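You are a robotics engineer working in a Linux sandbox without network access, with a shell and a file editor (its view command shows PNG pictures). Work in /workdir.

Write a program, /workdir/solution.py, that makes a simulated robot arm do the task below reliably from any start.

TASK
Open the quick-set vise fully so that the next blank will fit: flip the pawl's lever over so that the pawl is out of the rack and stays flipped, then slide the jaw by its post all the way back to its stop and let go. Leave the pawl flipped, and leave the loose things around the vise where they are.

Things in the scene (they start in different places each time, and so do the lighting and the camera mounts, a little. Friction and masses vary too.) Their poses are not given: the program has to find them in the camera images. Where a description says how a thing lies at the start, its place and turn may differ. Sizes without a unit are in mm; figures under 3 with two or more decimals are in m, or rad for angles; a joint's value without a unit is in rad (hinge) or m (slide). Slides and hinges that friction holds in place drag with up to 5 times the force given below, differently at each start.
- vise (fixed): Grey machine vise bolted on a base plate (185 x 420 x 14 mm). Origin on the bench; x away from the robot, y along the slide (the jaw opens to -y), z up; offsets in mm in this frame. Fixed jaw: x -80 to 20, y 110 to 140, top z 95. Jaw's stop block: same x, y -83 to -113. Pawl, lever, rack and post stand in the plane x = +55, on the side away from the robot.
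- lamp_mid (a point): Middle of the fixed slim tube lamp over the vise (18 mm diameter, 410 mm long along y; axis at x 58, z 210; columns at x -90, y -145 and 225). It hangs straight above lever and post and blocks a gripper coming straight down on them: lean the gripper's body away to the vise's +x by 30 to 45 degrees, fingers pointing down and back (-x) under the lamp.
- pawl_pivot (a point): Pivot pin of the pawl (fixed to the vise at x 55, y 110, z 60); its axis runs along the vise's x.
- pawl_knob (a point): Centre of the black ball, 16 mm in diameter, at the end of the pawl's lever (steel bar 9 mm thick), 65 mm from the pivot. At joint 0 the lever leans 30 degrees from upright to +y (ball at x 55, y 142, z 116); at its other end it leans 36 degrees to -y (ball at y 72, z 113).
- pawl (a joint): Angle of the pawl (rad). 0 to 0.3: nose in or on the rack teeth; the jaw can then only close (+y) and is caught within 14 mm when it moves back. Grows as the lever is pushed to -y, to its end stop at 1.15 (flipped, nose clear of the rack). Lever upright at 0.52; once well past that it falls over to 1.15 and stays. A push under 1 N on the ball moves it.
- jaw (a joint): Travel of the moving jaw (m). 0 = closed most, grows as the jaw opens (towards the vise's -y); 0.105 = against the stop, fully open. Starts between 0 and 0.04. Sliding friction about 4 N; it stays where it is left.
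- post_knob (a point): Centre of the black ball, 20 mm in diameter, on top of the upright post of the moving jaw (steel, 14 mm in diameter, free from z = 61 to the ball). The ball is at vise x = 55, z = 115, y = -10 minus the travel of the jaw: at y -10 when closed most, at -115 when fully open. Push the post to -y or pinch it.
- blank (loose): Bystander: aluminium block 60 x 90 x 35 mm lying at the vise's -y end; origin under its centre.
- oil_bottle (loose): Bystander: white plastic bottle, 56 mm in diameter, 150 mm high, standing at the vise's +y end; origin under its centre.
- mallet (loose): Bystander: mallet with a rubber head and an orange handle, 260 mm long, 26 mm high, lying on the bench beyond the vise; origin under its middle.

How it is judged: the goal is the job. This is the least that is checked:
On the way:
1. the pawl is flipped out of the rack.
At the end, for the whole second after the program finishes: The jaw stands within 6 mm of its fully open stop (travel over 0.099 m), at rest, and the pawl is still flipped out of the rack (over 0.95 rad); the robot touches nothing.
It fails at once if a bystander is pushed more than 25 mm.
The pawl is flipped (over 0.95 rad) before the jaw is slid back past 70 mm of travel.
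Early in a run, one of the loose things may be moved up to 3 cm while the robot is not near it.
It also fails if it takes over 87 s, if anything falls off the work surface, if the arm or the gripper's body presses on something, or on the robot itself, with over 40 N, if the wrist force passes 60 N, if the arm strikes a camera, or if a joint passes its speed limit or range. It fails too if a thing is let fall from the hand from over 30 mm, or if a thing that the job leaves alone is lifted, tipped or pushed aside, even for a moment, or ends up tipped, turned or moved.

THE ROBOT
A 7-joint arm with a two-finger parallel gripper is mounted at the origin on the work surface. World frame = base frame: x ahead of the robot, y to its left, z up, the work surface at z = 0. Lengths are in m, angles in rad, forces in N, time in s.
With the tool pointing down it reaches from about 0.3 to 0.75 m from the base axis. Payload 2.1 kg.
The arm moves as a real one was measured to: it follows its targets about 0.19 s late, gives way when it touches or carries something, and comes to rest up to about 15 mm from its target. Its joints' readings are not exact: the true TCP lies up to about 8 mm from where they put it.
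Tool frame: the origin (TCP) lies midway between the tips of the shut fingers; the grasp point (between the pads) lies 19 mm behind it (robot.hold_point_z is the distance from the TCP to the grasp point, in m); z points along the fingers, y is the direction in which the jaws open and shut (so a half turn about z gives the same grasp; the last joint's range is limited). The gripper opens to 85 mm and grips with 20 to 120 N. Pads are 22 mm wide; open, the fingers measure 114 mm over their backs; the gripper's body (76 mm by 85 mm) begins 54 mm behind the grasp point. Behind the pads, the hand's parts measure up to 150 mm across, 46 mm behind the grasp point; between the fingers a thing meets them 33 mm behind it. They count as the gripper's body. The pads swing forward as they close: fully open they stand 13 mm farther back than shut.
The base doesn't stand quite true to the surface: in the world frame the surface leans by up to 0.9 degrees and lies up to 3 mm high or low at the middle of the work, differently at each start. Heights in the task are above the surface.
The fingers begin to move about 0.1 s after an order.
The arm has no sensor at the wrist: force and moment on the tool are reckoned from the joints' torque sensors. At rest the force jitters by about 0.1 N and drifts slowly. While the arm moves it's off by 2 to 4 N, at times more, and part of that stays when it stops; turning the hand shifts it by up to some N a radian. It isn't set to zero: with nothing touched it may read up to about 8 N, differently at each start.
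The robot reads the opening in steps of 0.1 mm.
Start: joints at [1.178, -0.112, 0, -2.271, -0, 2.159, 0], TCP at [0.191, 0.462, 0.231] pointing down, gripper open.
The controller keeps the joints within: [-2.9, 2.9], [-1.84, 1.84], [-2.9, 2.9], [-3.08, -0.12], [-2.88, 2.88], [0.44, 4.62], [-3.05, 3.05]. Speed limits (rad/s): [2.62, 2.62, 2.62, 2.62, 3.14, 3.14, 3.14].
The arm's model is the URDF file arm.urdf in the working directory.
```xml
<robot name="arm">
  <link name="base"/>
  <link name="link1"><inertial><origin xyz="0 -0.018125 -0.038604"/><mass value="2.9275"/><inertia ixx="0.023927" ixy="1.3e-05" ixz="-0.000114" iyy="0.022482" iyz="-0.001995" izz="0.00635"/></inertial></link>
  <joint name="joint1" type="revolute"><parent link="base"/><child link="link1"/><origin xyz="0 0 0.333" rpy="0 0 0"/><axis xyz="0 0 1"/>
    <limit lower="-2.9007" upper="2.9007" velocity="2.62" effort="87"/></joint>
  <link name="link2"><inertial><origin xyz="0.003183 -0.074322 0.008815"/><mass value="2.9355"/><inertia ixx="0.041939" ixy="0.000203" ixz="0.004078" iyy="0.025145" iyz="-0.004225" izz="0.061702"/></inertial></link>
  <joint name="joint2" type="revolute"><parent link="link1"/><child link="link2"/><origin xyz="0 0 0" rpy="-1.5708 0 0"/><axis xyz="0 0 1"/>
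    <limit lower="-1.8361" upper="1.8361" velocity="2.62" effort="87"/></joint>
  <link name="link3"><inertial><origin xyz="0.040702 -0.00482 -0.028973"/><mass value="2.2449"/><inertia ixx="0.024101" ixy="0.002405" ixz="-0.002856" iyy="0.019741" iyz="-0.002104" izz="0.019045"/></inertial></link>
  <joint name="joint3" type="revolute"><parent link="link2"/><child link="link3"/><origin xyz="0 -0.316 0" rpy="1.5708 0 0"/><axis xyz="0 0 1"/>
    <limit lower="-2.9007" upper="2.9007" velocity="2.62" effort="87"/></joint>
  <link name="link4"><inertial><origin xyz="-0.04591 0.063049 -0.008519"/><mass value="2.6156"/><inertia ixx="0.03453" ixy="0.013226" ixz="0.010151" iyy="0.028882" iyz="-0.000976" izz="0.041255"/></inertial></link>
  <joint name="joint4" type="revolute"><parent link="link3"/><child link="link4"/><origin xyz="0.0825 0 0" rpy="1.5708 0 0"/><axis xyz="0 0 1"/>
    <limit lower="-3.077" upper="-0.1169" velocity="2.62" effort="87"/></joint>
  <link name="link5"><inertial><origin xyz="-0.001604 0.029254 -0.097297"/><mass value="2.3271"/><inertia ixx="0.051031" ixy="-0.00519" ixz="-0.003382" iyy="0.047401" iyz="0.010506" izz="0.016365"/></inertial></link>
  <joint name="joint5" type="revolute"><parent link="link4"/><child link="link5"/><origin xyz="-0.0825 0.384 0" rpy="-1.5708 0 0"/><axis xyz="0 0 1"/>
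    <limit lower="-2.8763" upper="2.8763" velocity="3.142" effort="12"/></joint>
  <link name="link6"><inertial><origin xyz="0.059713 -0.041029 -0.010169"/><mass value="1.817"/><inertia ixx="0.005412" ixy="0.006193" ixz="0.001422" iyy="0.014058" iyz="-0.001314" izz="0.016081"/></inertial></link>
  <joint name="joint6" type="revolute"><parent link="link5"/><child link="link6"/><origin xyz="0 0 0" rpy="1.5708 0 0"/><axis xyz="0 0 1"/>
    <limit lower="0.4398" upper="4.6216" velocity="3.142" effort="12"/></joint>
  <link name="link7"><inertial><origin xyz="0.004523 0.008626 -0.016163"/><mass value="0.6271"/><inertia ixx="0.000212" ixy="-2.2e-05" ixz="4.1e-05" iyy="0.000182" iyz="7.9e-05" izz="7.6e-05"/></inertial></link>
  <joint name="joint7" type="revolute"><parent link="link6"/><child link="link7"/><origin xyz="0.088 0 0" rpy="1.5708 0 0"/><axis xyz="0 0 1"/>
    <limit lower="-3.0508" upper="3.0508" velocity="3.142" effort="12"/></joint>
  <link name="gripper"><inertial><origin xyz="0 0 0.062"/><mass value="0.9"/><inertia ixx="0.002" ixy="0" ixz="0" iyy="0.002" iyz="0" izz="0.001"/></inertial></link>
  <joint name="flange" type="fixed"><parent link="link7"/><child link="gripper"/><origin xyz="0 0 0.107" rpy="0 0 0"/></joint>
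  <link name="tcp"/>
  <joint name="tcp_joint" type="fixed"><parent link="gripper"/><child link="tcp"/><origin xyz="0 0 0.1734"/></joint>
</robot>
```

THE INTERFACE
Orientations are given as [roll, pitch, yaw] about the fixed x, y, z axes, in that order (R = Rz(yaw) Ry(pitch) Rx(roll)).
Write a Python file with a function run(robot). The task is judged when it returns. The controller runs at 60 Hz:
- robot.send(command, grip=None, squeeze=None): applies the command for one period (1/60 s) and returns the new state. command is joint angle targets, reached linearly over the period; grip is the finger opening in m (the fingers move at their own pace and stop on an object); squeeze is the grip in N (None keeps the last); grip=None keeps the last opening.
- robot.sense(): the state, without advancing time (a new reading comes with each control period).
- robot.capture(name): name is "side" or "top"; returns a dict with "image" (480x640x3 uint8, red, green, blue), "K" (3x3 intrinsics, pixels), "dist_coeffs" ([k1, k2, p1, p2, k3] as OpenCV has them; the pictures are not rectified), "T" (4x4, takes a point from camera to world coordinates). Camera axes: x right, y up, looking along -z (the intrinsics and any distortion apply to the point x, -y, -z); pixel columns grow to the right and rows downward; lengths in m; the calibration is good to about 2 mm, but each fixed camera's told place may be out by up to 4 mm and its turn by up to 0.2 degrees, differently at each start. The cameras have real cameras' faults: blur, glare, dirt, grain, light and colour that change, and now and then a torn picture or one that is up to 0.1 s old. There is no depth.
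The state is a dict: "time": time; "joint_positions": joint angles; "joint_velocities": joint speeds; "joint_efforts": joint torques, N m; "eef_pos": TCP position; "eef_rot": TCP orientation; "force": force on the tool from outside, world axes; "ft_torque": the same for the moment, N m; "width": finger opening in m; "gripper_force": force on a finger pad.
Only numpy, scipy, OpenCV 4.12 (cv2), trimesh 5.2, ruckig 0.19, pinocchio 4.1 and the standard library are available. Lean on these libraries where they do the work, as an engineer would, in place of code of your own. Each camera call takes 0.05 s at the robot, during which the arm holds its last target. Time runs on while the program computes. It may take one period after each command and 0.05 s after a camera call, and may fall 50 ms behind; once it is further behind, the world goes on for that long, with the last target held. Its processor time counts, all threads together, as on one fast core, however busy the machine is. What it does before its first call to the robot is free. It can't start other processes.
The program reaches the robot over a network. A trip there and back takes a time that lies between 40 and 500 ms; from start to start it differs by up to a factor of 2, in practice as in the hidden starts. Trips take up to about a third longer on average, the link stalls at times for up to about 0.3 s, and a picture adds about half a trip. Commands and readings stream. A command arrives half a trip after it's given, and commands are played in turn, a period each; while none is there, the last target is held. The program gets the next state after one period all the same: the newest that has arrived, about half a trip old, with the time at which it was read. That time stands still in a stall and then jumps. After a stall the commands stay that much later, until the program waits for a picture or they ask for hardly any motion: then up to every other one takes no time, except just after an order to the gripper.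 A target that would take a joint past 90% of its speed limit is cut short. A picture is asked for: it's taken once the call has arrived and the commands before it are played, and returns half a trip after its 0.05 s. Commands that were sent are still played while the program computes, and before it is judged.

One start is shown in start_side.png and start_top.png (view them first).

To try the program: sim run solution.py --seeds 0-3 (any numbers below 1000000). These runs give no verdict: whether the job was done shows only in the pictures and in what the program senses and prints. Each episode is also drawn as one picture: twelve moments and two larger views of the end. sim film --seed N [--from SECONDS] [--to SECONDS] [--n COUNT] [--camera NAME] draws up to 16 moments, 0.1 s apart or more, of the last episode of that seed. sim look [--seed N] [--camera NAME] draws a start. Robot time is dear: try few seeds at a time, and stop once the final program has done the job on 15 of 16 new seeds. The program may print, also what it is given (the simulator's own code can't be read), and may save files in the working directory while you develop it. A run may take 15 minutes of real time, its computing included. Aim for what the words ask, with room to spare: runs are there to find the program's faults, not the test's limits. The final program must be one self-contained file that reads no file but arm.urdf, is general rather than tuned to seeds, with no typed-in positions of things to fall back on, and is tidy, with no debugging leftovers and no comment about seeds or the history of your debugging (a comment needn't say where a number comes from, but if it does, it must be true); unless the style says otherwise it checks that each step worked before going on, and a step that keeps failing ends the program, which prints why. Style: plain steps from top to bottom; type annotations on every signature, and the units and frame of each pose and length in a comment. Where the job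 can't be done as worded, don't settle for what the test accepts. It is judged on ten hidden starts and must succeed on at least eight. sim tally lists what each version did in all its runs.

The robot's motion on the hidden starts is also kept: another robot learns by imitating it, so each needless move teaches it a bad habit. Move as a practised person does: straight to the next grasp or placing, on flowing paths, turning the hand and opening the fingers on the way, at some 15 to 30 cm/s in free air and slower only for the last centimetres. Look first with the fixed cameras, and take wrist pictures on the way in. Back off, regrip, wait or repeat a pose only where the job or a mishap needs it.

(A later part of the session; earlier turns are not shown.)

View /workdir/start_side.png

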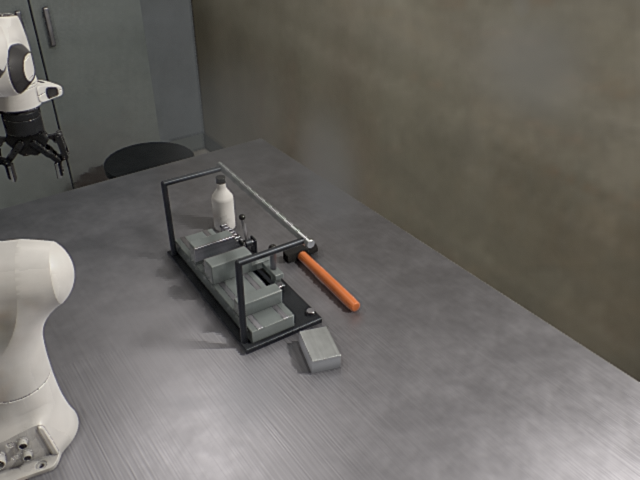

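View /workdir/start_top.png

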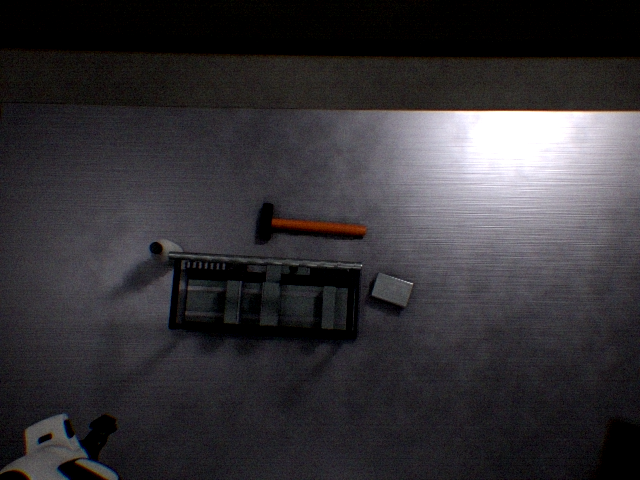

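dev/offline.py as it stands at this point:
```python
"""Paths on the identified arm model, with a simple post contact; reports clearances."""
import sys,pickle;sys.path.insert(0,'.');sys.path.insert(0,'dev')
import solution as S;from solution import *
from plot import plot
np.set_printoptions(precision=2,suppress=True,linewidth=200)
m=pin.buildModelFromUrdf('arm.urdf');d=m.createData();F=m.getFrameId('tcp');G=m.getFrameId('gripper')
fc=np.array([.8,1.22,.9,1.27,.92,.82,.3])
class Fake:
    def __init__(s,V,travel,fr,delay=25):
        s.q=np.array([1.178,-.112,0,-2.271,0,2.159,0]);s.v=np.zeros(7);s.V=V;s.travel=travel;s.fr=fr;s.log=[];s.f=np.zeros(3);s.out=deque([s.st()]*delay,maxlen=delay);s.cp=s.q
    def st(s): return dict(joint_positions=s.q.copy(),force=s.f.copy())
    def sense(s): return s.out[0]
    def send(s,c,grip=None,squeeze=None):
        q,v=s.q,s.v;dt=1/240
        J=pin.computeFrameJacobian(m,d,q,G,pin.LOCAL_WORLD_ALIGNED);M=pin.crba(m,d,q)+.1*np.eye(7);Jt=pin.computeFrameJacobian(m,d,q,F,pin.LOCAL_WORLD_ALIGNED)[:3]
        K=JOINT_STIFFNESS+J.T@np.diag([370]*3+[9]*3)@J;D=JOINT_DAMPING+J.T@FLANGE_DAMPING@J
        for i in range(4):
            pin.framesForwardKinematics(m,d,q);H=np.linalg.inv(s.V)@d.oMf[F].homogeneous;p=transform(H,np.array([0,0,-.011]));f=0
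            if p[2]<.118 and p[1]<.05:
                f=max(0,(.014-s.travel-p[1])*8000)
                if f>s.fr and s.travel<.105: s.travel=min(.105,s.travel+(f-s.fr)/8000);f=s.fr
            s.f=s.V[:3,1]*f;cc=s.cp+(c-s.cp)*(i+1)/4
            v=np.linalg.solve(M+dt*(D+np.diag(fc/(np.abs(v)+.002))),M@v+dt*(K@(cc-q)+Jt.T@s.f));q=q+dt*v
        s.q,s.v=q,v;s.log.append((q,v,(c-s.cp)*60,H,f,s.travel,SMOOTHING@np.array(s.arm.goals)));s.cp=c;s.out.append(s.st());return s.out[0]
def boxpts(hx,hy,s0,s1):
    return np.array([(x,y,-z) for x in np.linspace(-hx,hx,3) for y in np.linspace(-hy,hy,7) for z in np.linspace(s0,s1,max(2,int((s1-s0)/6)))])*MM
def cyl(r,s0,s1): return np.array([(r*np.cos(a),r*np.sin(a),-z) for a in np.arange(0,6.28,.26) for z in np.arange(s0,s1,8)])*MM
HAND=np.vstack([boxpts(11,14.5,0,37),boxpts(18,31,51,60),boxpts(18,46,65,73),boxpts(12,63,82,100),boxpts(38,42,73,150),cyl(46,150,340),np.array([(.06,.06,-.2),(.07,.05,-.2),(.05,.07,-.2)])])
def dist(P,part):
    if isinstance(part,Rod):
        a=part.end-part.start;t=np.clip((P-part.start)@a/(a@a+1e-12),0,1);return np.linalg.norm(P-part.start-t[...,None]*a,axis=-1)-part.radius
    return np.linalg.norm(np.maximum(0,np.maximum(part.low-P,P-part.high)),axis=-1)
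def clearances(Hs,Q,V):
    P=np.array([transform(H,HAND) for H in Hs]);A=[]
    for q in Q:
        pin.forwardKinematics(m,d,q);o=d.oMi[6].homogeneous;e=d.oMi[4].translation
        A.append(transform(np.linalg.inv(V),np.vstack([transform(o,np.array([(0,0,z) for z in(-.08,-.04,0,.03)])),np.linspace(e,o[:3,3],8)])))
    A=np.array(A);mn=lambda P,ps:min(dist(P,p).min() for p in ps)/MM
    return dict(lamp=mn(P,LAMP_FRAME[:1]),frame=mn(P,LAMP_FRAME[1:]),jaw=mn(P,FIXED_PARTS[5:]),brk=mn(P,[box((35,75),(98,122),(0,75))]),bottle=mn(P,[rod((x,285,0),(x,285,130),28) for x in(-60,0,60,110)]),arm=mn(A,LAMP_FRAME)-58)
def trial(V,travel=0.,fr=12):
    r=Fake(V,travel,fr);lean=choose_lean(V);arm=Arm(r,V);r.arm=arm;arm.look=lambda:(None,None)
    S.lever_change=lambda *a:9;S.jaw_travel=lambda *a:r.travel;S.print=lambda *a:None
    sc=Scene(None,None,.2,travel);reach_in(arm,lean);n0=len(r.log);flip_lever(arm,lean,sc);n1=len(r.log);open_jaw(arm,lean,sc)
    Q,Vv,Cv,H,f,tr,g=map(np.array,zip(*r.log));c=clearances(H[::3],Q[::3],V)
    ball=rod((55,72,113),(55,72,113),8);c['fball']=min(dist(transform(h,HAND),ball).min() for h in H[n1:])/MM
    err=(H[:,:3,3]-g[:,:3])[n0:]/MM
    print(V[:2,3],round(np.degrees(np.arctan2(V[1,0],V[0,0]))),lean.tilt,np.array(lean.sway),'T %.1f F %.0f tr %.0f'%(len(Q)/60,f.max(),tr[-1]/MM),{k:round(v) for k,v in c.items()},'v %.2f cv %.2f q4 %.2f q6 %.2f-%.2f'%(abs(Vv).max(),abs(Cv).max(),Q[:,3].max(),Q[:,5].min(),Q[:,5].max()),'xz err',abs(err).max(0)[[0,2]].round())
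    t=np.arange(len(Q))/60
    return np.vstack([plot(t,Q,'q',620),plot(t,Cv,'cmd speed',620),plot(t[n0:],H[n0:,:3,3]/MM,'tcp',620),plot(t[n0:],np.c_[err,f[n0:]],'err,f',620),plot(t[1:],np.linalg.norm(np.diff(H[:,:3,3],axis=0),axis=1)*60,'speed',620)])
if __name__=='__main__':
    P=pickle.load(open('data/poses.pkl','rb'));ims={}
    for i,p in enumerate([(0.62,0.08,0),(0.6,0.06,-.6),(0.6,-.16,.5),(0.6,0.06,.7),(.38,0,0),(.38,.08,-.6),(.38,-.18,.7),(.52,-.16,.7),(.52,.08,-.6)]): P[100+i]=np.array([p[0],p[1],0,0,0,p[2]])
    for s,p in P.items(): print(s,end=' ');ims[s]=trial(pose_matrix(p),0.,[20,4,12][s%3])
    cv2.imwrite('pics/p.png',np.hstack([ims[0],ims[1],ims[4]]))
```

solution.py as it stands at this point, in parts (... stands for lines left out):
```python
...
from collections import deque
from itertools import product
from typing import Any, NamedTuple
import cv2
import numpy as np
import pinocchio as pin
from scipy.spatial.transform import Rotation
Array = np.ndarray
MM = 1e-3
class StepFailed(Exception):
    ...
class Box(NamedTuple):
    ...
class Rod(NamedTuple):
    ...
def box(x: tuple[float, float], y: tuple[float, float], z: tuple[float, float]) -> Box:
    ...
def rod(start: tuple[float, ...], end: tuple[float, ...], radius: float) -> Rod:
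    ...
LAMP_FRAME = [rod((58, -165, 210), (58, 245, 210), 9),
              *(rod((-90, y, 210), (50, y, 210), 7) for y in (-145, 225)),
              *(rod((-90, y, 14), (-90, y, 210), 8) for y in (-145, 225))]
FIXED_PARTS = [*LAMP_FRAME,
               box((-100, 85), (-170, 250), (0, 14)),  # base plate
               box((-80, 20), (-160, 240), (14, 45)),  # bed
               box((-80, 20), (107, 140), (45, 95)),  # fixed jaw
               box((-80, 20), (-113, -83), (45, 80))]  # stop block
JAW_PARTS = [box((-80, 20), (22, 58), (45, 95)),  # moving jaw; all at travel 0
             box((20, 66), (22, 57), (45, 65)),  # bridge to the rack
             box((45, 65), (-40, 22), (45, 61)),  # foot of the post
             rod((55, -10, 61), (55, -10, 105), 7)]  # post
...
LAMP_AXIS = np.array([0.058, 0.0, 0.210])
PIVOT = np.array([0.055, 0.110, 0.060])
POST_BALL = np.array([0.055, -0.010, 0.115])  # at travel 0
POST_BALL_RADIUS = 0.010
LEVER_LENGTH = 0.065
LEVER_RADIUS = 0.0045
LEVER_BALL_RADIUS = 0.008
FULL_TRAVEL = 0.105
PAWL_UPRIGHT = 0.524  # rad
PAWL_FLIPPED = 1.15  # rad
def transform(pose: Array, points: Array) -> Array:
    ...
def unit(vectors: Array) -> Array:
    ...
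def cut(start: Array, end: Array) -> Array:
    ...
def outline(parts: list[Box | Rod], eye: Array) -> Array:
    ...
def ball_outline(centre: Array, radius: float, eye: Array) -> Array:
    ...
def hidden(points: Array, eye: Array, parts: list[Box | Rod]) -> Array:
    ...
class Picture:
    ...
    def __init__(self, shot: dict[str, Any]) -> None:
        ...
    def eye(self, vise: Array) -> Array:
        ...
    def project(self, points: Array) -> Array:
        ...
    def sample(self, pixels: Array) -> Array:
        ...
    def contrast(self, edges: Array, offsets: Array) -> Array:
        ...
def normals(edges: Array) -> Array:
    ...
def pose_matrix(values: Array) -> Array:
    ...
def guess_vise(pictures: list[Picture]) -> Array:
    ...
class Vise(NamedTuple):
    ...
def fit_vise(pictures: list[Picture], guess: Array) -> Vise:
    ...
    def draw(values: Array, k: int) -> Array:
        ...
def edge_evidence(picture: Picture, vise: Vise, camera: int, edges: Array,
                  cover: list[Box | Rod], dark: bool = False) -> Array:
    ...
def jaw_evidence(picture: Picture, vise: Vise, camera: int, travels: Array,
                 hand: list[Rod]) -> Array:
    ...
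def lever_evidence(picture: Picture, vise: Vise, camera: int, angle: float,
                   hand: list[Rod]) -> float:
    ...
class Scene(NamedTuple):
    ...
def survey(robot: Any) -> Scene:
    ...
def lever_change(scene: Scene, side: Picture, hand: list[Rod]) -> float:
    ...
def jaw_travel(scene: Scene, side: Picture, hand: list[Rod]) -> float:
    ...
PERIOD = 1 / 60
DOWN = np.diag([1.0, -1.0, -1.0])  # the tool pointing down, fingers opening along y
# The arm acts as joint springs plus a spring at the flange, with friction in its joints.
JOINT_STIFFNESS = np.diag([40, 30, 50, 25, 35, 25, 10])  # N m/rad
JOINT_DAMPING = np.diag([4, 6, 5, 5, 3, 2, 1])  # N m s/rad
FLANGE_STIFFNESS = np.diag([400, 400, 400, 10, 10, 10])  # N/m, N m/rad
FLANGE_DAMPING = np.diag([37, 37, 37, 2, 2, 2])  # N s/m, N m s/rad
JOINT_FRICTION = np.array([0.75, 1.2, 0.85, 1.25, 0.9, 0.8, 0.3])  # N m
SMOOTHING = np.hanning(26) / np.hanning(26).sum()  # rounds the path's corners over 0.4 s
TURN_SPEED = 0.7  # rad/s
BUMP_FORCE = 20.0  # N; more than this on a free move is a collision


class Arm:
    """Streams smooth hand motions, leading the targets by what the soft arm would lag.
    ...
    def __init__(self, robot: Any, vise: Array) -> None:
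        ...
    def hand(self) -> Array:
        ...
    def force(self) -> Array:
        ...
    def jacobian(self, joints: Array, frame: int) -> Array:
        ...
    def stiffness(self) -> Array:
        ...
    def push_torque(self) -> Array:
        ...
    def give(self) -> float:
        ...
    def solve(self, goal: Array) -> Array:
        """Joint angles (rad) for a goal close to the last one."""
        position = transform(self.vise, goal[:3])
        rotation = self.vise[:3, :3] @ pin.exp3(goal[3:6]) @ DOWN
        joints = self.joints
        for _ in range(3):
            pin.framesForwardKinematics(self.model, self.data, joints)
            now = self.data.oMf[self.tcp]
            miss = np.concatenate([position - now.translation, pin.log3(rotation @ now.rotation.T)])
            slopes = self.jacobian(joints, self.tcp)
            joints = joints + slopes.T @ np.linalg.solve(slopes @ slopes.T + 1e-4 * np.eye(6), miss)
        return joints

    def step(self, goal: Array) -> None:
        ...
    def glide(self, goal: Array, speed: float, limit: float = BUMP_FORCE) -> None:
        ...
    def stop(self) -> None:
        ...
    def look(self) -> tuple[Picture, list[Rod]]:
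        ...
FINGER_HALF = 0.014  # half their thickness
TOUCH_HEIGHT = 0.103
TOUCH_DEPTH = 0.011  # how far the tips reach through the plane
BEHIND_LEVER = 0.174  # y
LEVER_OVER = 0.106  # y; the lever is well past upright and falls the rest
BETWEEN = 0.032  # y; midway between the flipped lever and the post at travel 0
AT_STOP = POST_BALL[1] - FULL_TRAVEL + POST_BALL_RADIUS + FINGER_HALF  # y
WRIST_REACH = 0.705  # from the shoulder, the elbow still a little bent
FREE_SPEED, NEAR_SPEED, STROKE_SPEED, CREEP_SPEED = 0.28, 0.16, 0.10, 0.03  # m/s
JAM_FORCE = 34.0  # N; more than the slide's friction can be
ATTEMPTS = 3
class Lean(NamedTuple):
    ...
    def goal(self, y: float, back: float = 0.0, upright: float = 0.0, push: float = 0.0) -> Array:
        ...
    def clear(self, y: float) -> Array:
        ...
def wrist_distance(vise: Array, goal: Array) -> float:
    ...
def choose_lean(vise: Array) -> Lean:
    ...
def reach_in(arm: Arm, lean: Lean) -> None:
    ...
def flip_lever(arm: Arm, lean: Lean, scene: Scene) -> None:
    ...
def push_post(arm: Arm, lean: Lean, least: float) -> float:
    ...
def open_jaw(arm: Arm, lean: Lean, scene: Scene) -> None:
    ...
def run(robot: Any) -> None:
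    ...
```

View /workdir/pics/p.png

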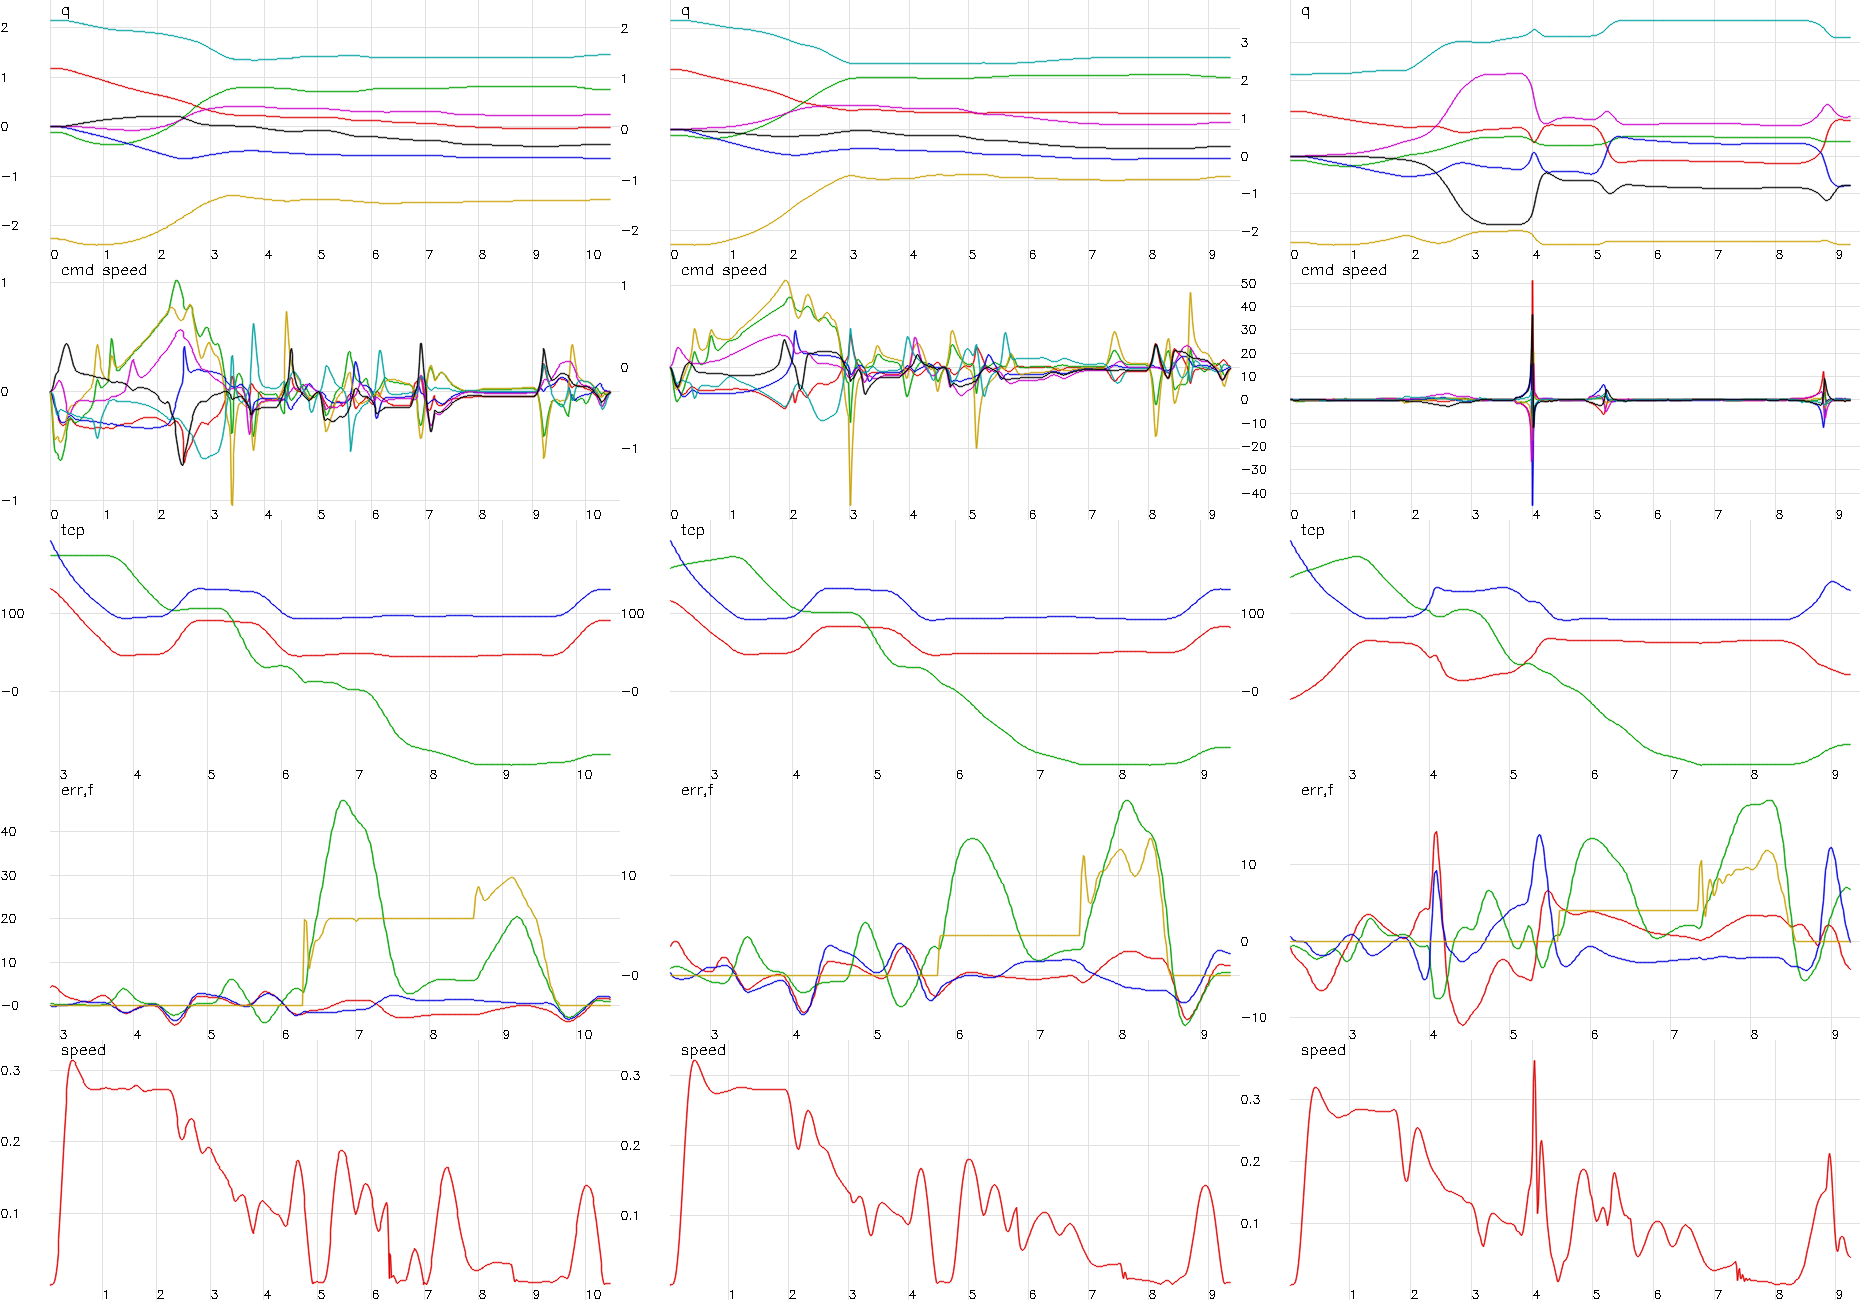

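```bash
cd /workdir; python - <<'E'
s=open('solution.py').read()
old=s[s.index("            joints = joints + slopes.T @ np.linalg.solve(slopes @ slopes.T"):s.index("        return joints\n")]
s=s.replace(old,'''            joints = joints + np.linalg.solve(
                slopes.T @ POSE_WEIGHT @ slopes + POSTURE_WEIGHT + STEP_WEIGHT * np.eye(7),
                slopes.T @ POSE_WEIGHT @ miss - POSTURE_WEIGHT @ joints)
''')
s=s.replace('''SMOOTHING = np''','''# Inverse kinematics keeps joints 3 and 5 near zero, away from the wrist's singular poses.
POSE_WEIGHT = np.diag([1e6, 1e6, 1e6, 400, 400, 400])  # 1/m^2, 1/rad^2
POSTURE_WEIGHT = np.diag([0, 0, 1.0, 0, 1.0, 0, 0])  # 1/rad^2
STEP_WEIGHT = 60.0  # 1/rad^2
SMOOTHING = np''')
open('solution.py','w').write(s)
t=open('dev/offline.py').read()
t=t.replace("frame=mn(P,LAMP_FRAME[1:])","fpost=mn(P,LAMP_FRAME[1::2]),flev=mn(P,LAMP_FRAME[2::2])")
t=t.replace("np.hstack([ims[0],ims[1],ims[4]])","np.hstack([ims[8],ims[101],ims[4]])")
t=t.replace("'xz err',abs(err).max(0)[[0,2]].round())","'xz err',abs(err).max(0)[[0,2]].round(),'rot',np.degrees(np.abs([pin.log3(h[:3,:3]@DOWN@pin.exp3(-x[3:6])) for h,x in zip(H[n0:],g[n0:])]).max(0)).round())")
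open('dev/offline.py','w').write(t)
E
OMP_NUM_THREADS=1 python dev/offline.py
```

View /workdir/pics/p.png

```text
0 [ 0.4  -0.16] -20 45 [0. 0. 0.] T 10.6 F 30 tr 105 {'lamp': 24, 'fpost': 35, 'flev': 35, 'jaw': 19, 'brk': 12, 'bottle': 25, 'arm': 115, 'fball': 18} v 0.81 cv 1.08 q4 -1.41 q6 1.42-2.16 xz err [5. 3.] rot [3. 1. 1.]
1 [ 0.56 -0.01] 8 36 [ 15.  -7. -10.] T 9.3 F 12 tr 105 {'lamp': 11, 'fpost': 35, 'flev': 30, 'jaw': 18, 'brk': 9, 'bottle': 44, 'arm': 80, 'fball': 18} v 0.93 cv 1.57 q4 -0.89 q6 1.33-2.16 xz err [4. 4.] rot [1. 1. 0.]
2 [ 0.45 -0.08] 4 45 [0. 0. 0.] T 9.6 F 21 tr 105 {'lamp': 24, 'fpost': 35, 'flev': 35, 'jaw': 19, 'brk': 12, 'bottle': 25, 'arm': 112, 'fball': 18} v 0.84 cv 1.07 q4 -1.28 q6 1.36-2.16 xz err [5. 4.] rot [3. 1. 1.]
3 [ 0.45 -0.01] -12 45 [0. 0. 0.] T 10.3 F 29 tr 105 {'lamp': 24, 'fpost': 36, 'flev': 35, 'jaw': 19, 'brk': 12, 'bottle': 25, 'arm': 110, 'fball': 18} v 0.83 cv 1.33 q4 -1.17 q6 1.36-2.16 xz err [5. 3.] rot [3. 1. 1.]
4 [0.6  0.06] 4 -40 [ 10  -5 -18] T 9.5 F 14 tr 105 {'lamp': 13, 'fpost': 7, 'flev': 13, 'jaw': 10, 'brk': 12, 'bottle': 57, 'arm': 45, 'fball': 17} v 2.96 cv 4.01 q4 -2.10 q6 2.16-3.56 xz err [ 6. 13.] rot [2. 2. 2.]
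5 [ 0.55 -0.05] 5 36 [8. 0. 0.] T 9.7 F 20 tr 105 {'lamp': 11, 'fpost': 29, 'flev': 23, 'jaw': 18, 'brk': 13, 'bottle': 28, 'arm': 98, 'fball': 18} v 0.88 cv 1.61 q4 -0.95 q6 1.37-2.16 xz err [4. 4.] rot [3. 1. 1.]
6 [ 0.53 -0.13] -27 36 [  0. -14. -20.] T 10.7 F 28 tr 105 {'lamp': 10, 'fpost': 25, 'flev': 39, 'jaw': 17, 'brk': 10, 'bottle': 60, 'arm': 79, 'fball': 18} v 0.89 cv 1.27 q4 -1.00 q6 1.40-2.16 xz err [5. 5.] rot [5. 1. 1.]
7 [ 0.44 -0.05] -13 45 [0. 0. 0.] T 9.4 F 13 tr 105 {'lamp': 24, 'fpost': 35, 'flev': 35, 'jaw': 19, 'brk': 12, 'bottle': 25, 'arm': 112, 'fball': 19} v 0.83 cv 1.23 q4 -1.25 q6 1.38-2.16 xz err [5. 3.] rot [1. 1. 0.]
8 [ 0.58 -0.03] -6 -40 [ 10  -5 -18] T 9.9 F 20 tr 105 {'lamp': 8, 'fpost': 6, 'flev': 12, 'jaw': 4, 'brk': 12, 'bottle': 59, 'arm': 44, 'fball': 16} v 4.36 cv 7.61 q4 -2.18 q6 2.16-3.65 xz err [ 9. 19.] rot [2. 3. 3.]
9 [ 0.5  -0.01] 39 45 [0. 0. 0.] T 9.8 F 29 tr 105 {'lamp': 23, 'fpost': 34, 'flev': 35, 'jaw': 19, 'brk': 13, 'bottle': 25, 'arm': 97, 'fball': 18} v 0.83 cv 1.51 q4 -0.96 q6 1.31-2.16 xz err [5. 3.] rot [4. 2. 2.]
10 [0.48 0.  ] -12 45 [  0.  -7. -10.] T 9.4 F 13 tr 105 {'lamp': 24, 'fpost': 36, 'flev': 40, 'jaw': 18, 'brk': 11, 'bottle': 41, 'arm': 97, 'fball': 19} v 0.89 cv 1.42 q4 -1.06 q6 1.35-2.16 xz err [5. 3.] rot [1. 1. 0.]
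11 [ 0.58 -0.1 ] -19 -40 [ 10  -5 -18] T 10.2 F 20 tr 105 {'lamp': 19, 'fpost': 5, 'flev': 14, 'jaw': 15, 'brk': 12, 'bottle': 56, 'arm': 56, 'fball': 17} v 2.12 cv 2.75 q4 -2.15 q6 2.16-3.56 xz err [5. 7.] rot [2. 1. 3.]
100 [0.62 0.08] 0 -40 [ 10  -5 -18] T 9.4 F 13 tr 105 {'lamp': 20, 'fpost': 7, 'flev': 15, 'jaw': 16, 'brk': 12, 'bottle': 55, 'arm': 54, 'fball': 17} v 1.36 cv 1.49 q4 -1.99 q6 2.16-3.47 xz err [5. 4.] rot [1. 1. 1.]
101 [0.6  0.06] -34 -40 [ 10  -5 -18] T 10.6 F 19 tr 105 {'lamp': 20, 'fpost': 8, 'flev': 15, 'jaw': 18, 'brk': 10, 'bottle': 55, 'arm': 39, 'fball': 19} v 1.28 cv 1.53 q4 -1.94 q6 2.16-3.25 xz err [ 5. 10.] rot [3. 1. 3.]
102 [ 0.6  -0.16] 29 -40 [ 10  -5 -18] T 10.6 F 28 tr 105 {'lamp': 18, 'fpost': 6, 'flev': 15, 'jaw': 17, 'brk': 10, 'bottle': 55, 'arm': 59, 'fball': 17} v 1.42 cv 1.93 q4 -1.99 q6 1.91-3.14 xz err [17. 13.] rot [5. 1. 5.]
103 [0.6  0.06] 40 -40 [ 10  -5 -18] T 9.2 F 12 tr 105 {'lamp': 21, 'fpost': 9, 'flev': 15, 'jaw': 18, 'brk': 10, 'bottle': 55, 'arm': 59, 'fball': 16} v 1.82 cv 1.86 q4 -2.04 q6 1.99-3.28 xz err [5. 5.] rot [1. 2. 2.]
104 [0.38 0.  ] 0 45 [0. 0. 0.] T 9.4 F 22 tr 105 {'lamp': 24, 'fpost': 34, 'flev': 35, 'jaw': 19, 'brk': 13, 'bottle': 25, 'arm': 121, 'fball': 18} v 0.83 cv 0.91 q4 -1.67 q6 1.54-2.16 xz err [5. 3.] rot [2. 1. 1.]
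105 [0.38 0.08] -34 45 [0. 0. 0.] T 10.6 F 31 tr 105 {'lamp': 24, 'fpost': 37, 'flev': 34, 'jaw': 19, 'brk': 12, 'bottle': 25, 'arm': 121, 'fball': 18} v 0.64 cv 1.12 q4 -1.53 q6 1.63-2.16 xz err [7. 5.] rot [3. 2. 1.]
106 [ 0.38 -0.18] 40 45 [0. 0. 0.] T 9.2 F 12 tr 105 {'lamp': 24, 'fpost': 35, 'flev': 35, 'jaw': 19, 'brk': 13, 'bottle': 26, 'arm': 122, 'fball': 19} v 0.92 cv 1.05 q4 -1.79 q6 1.77-2.16 xz err [7. 3.] rot [1. 1. 1.]
107 [ 0.52 -0.16] 40 45 [8. 0. 0.] T 9.8 F 20 tr 105 {'lamp': 24, 'fpost': 39, 'flev': 35, 'jaw': 19, 'brk': 13, 'bottle': 26, 'arm': 101, 'fball': 18} v 0.75 cv 1.27 q4 -1.16 q6 1.59-2.16 xz err [6. 6.] rot [2. 1. 1.]
108 [0.52 0.08] -34 45 [  0. -14. -20.] T 10.8 F 29 tr 105 {'lamp': 17, 'fpost': 34, 'flev': 47, 'jaw': 17, 'brk': 10, 'bottle': 56, 'arm': 79, 'fball': 19} v 0.81 cv 0.88 q4 -1.12 q6 1.51-2.16 xz err [5. 8.] rot [4. 1. 2.]
```

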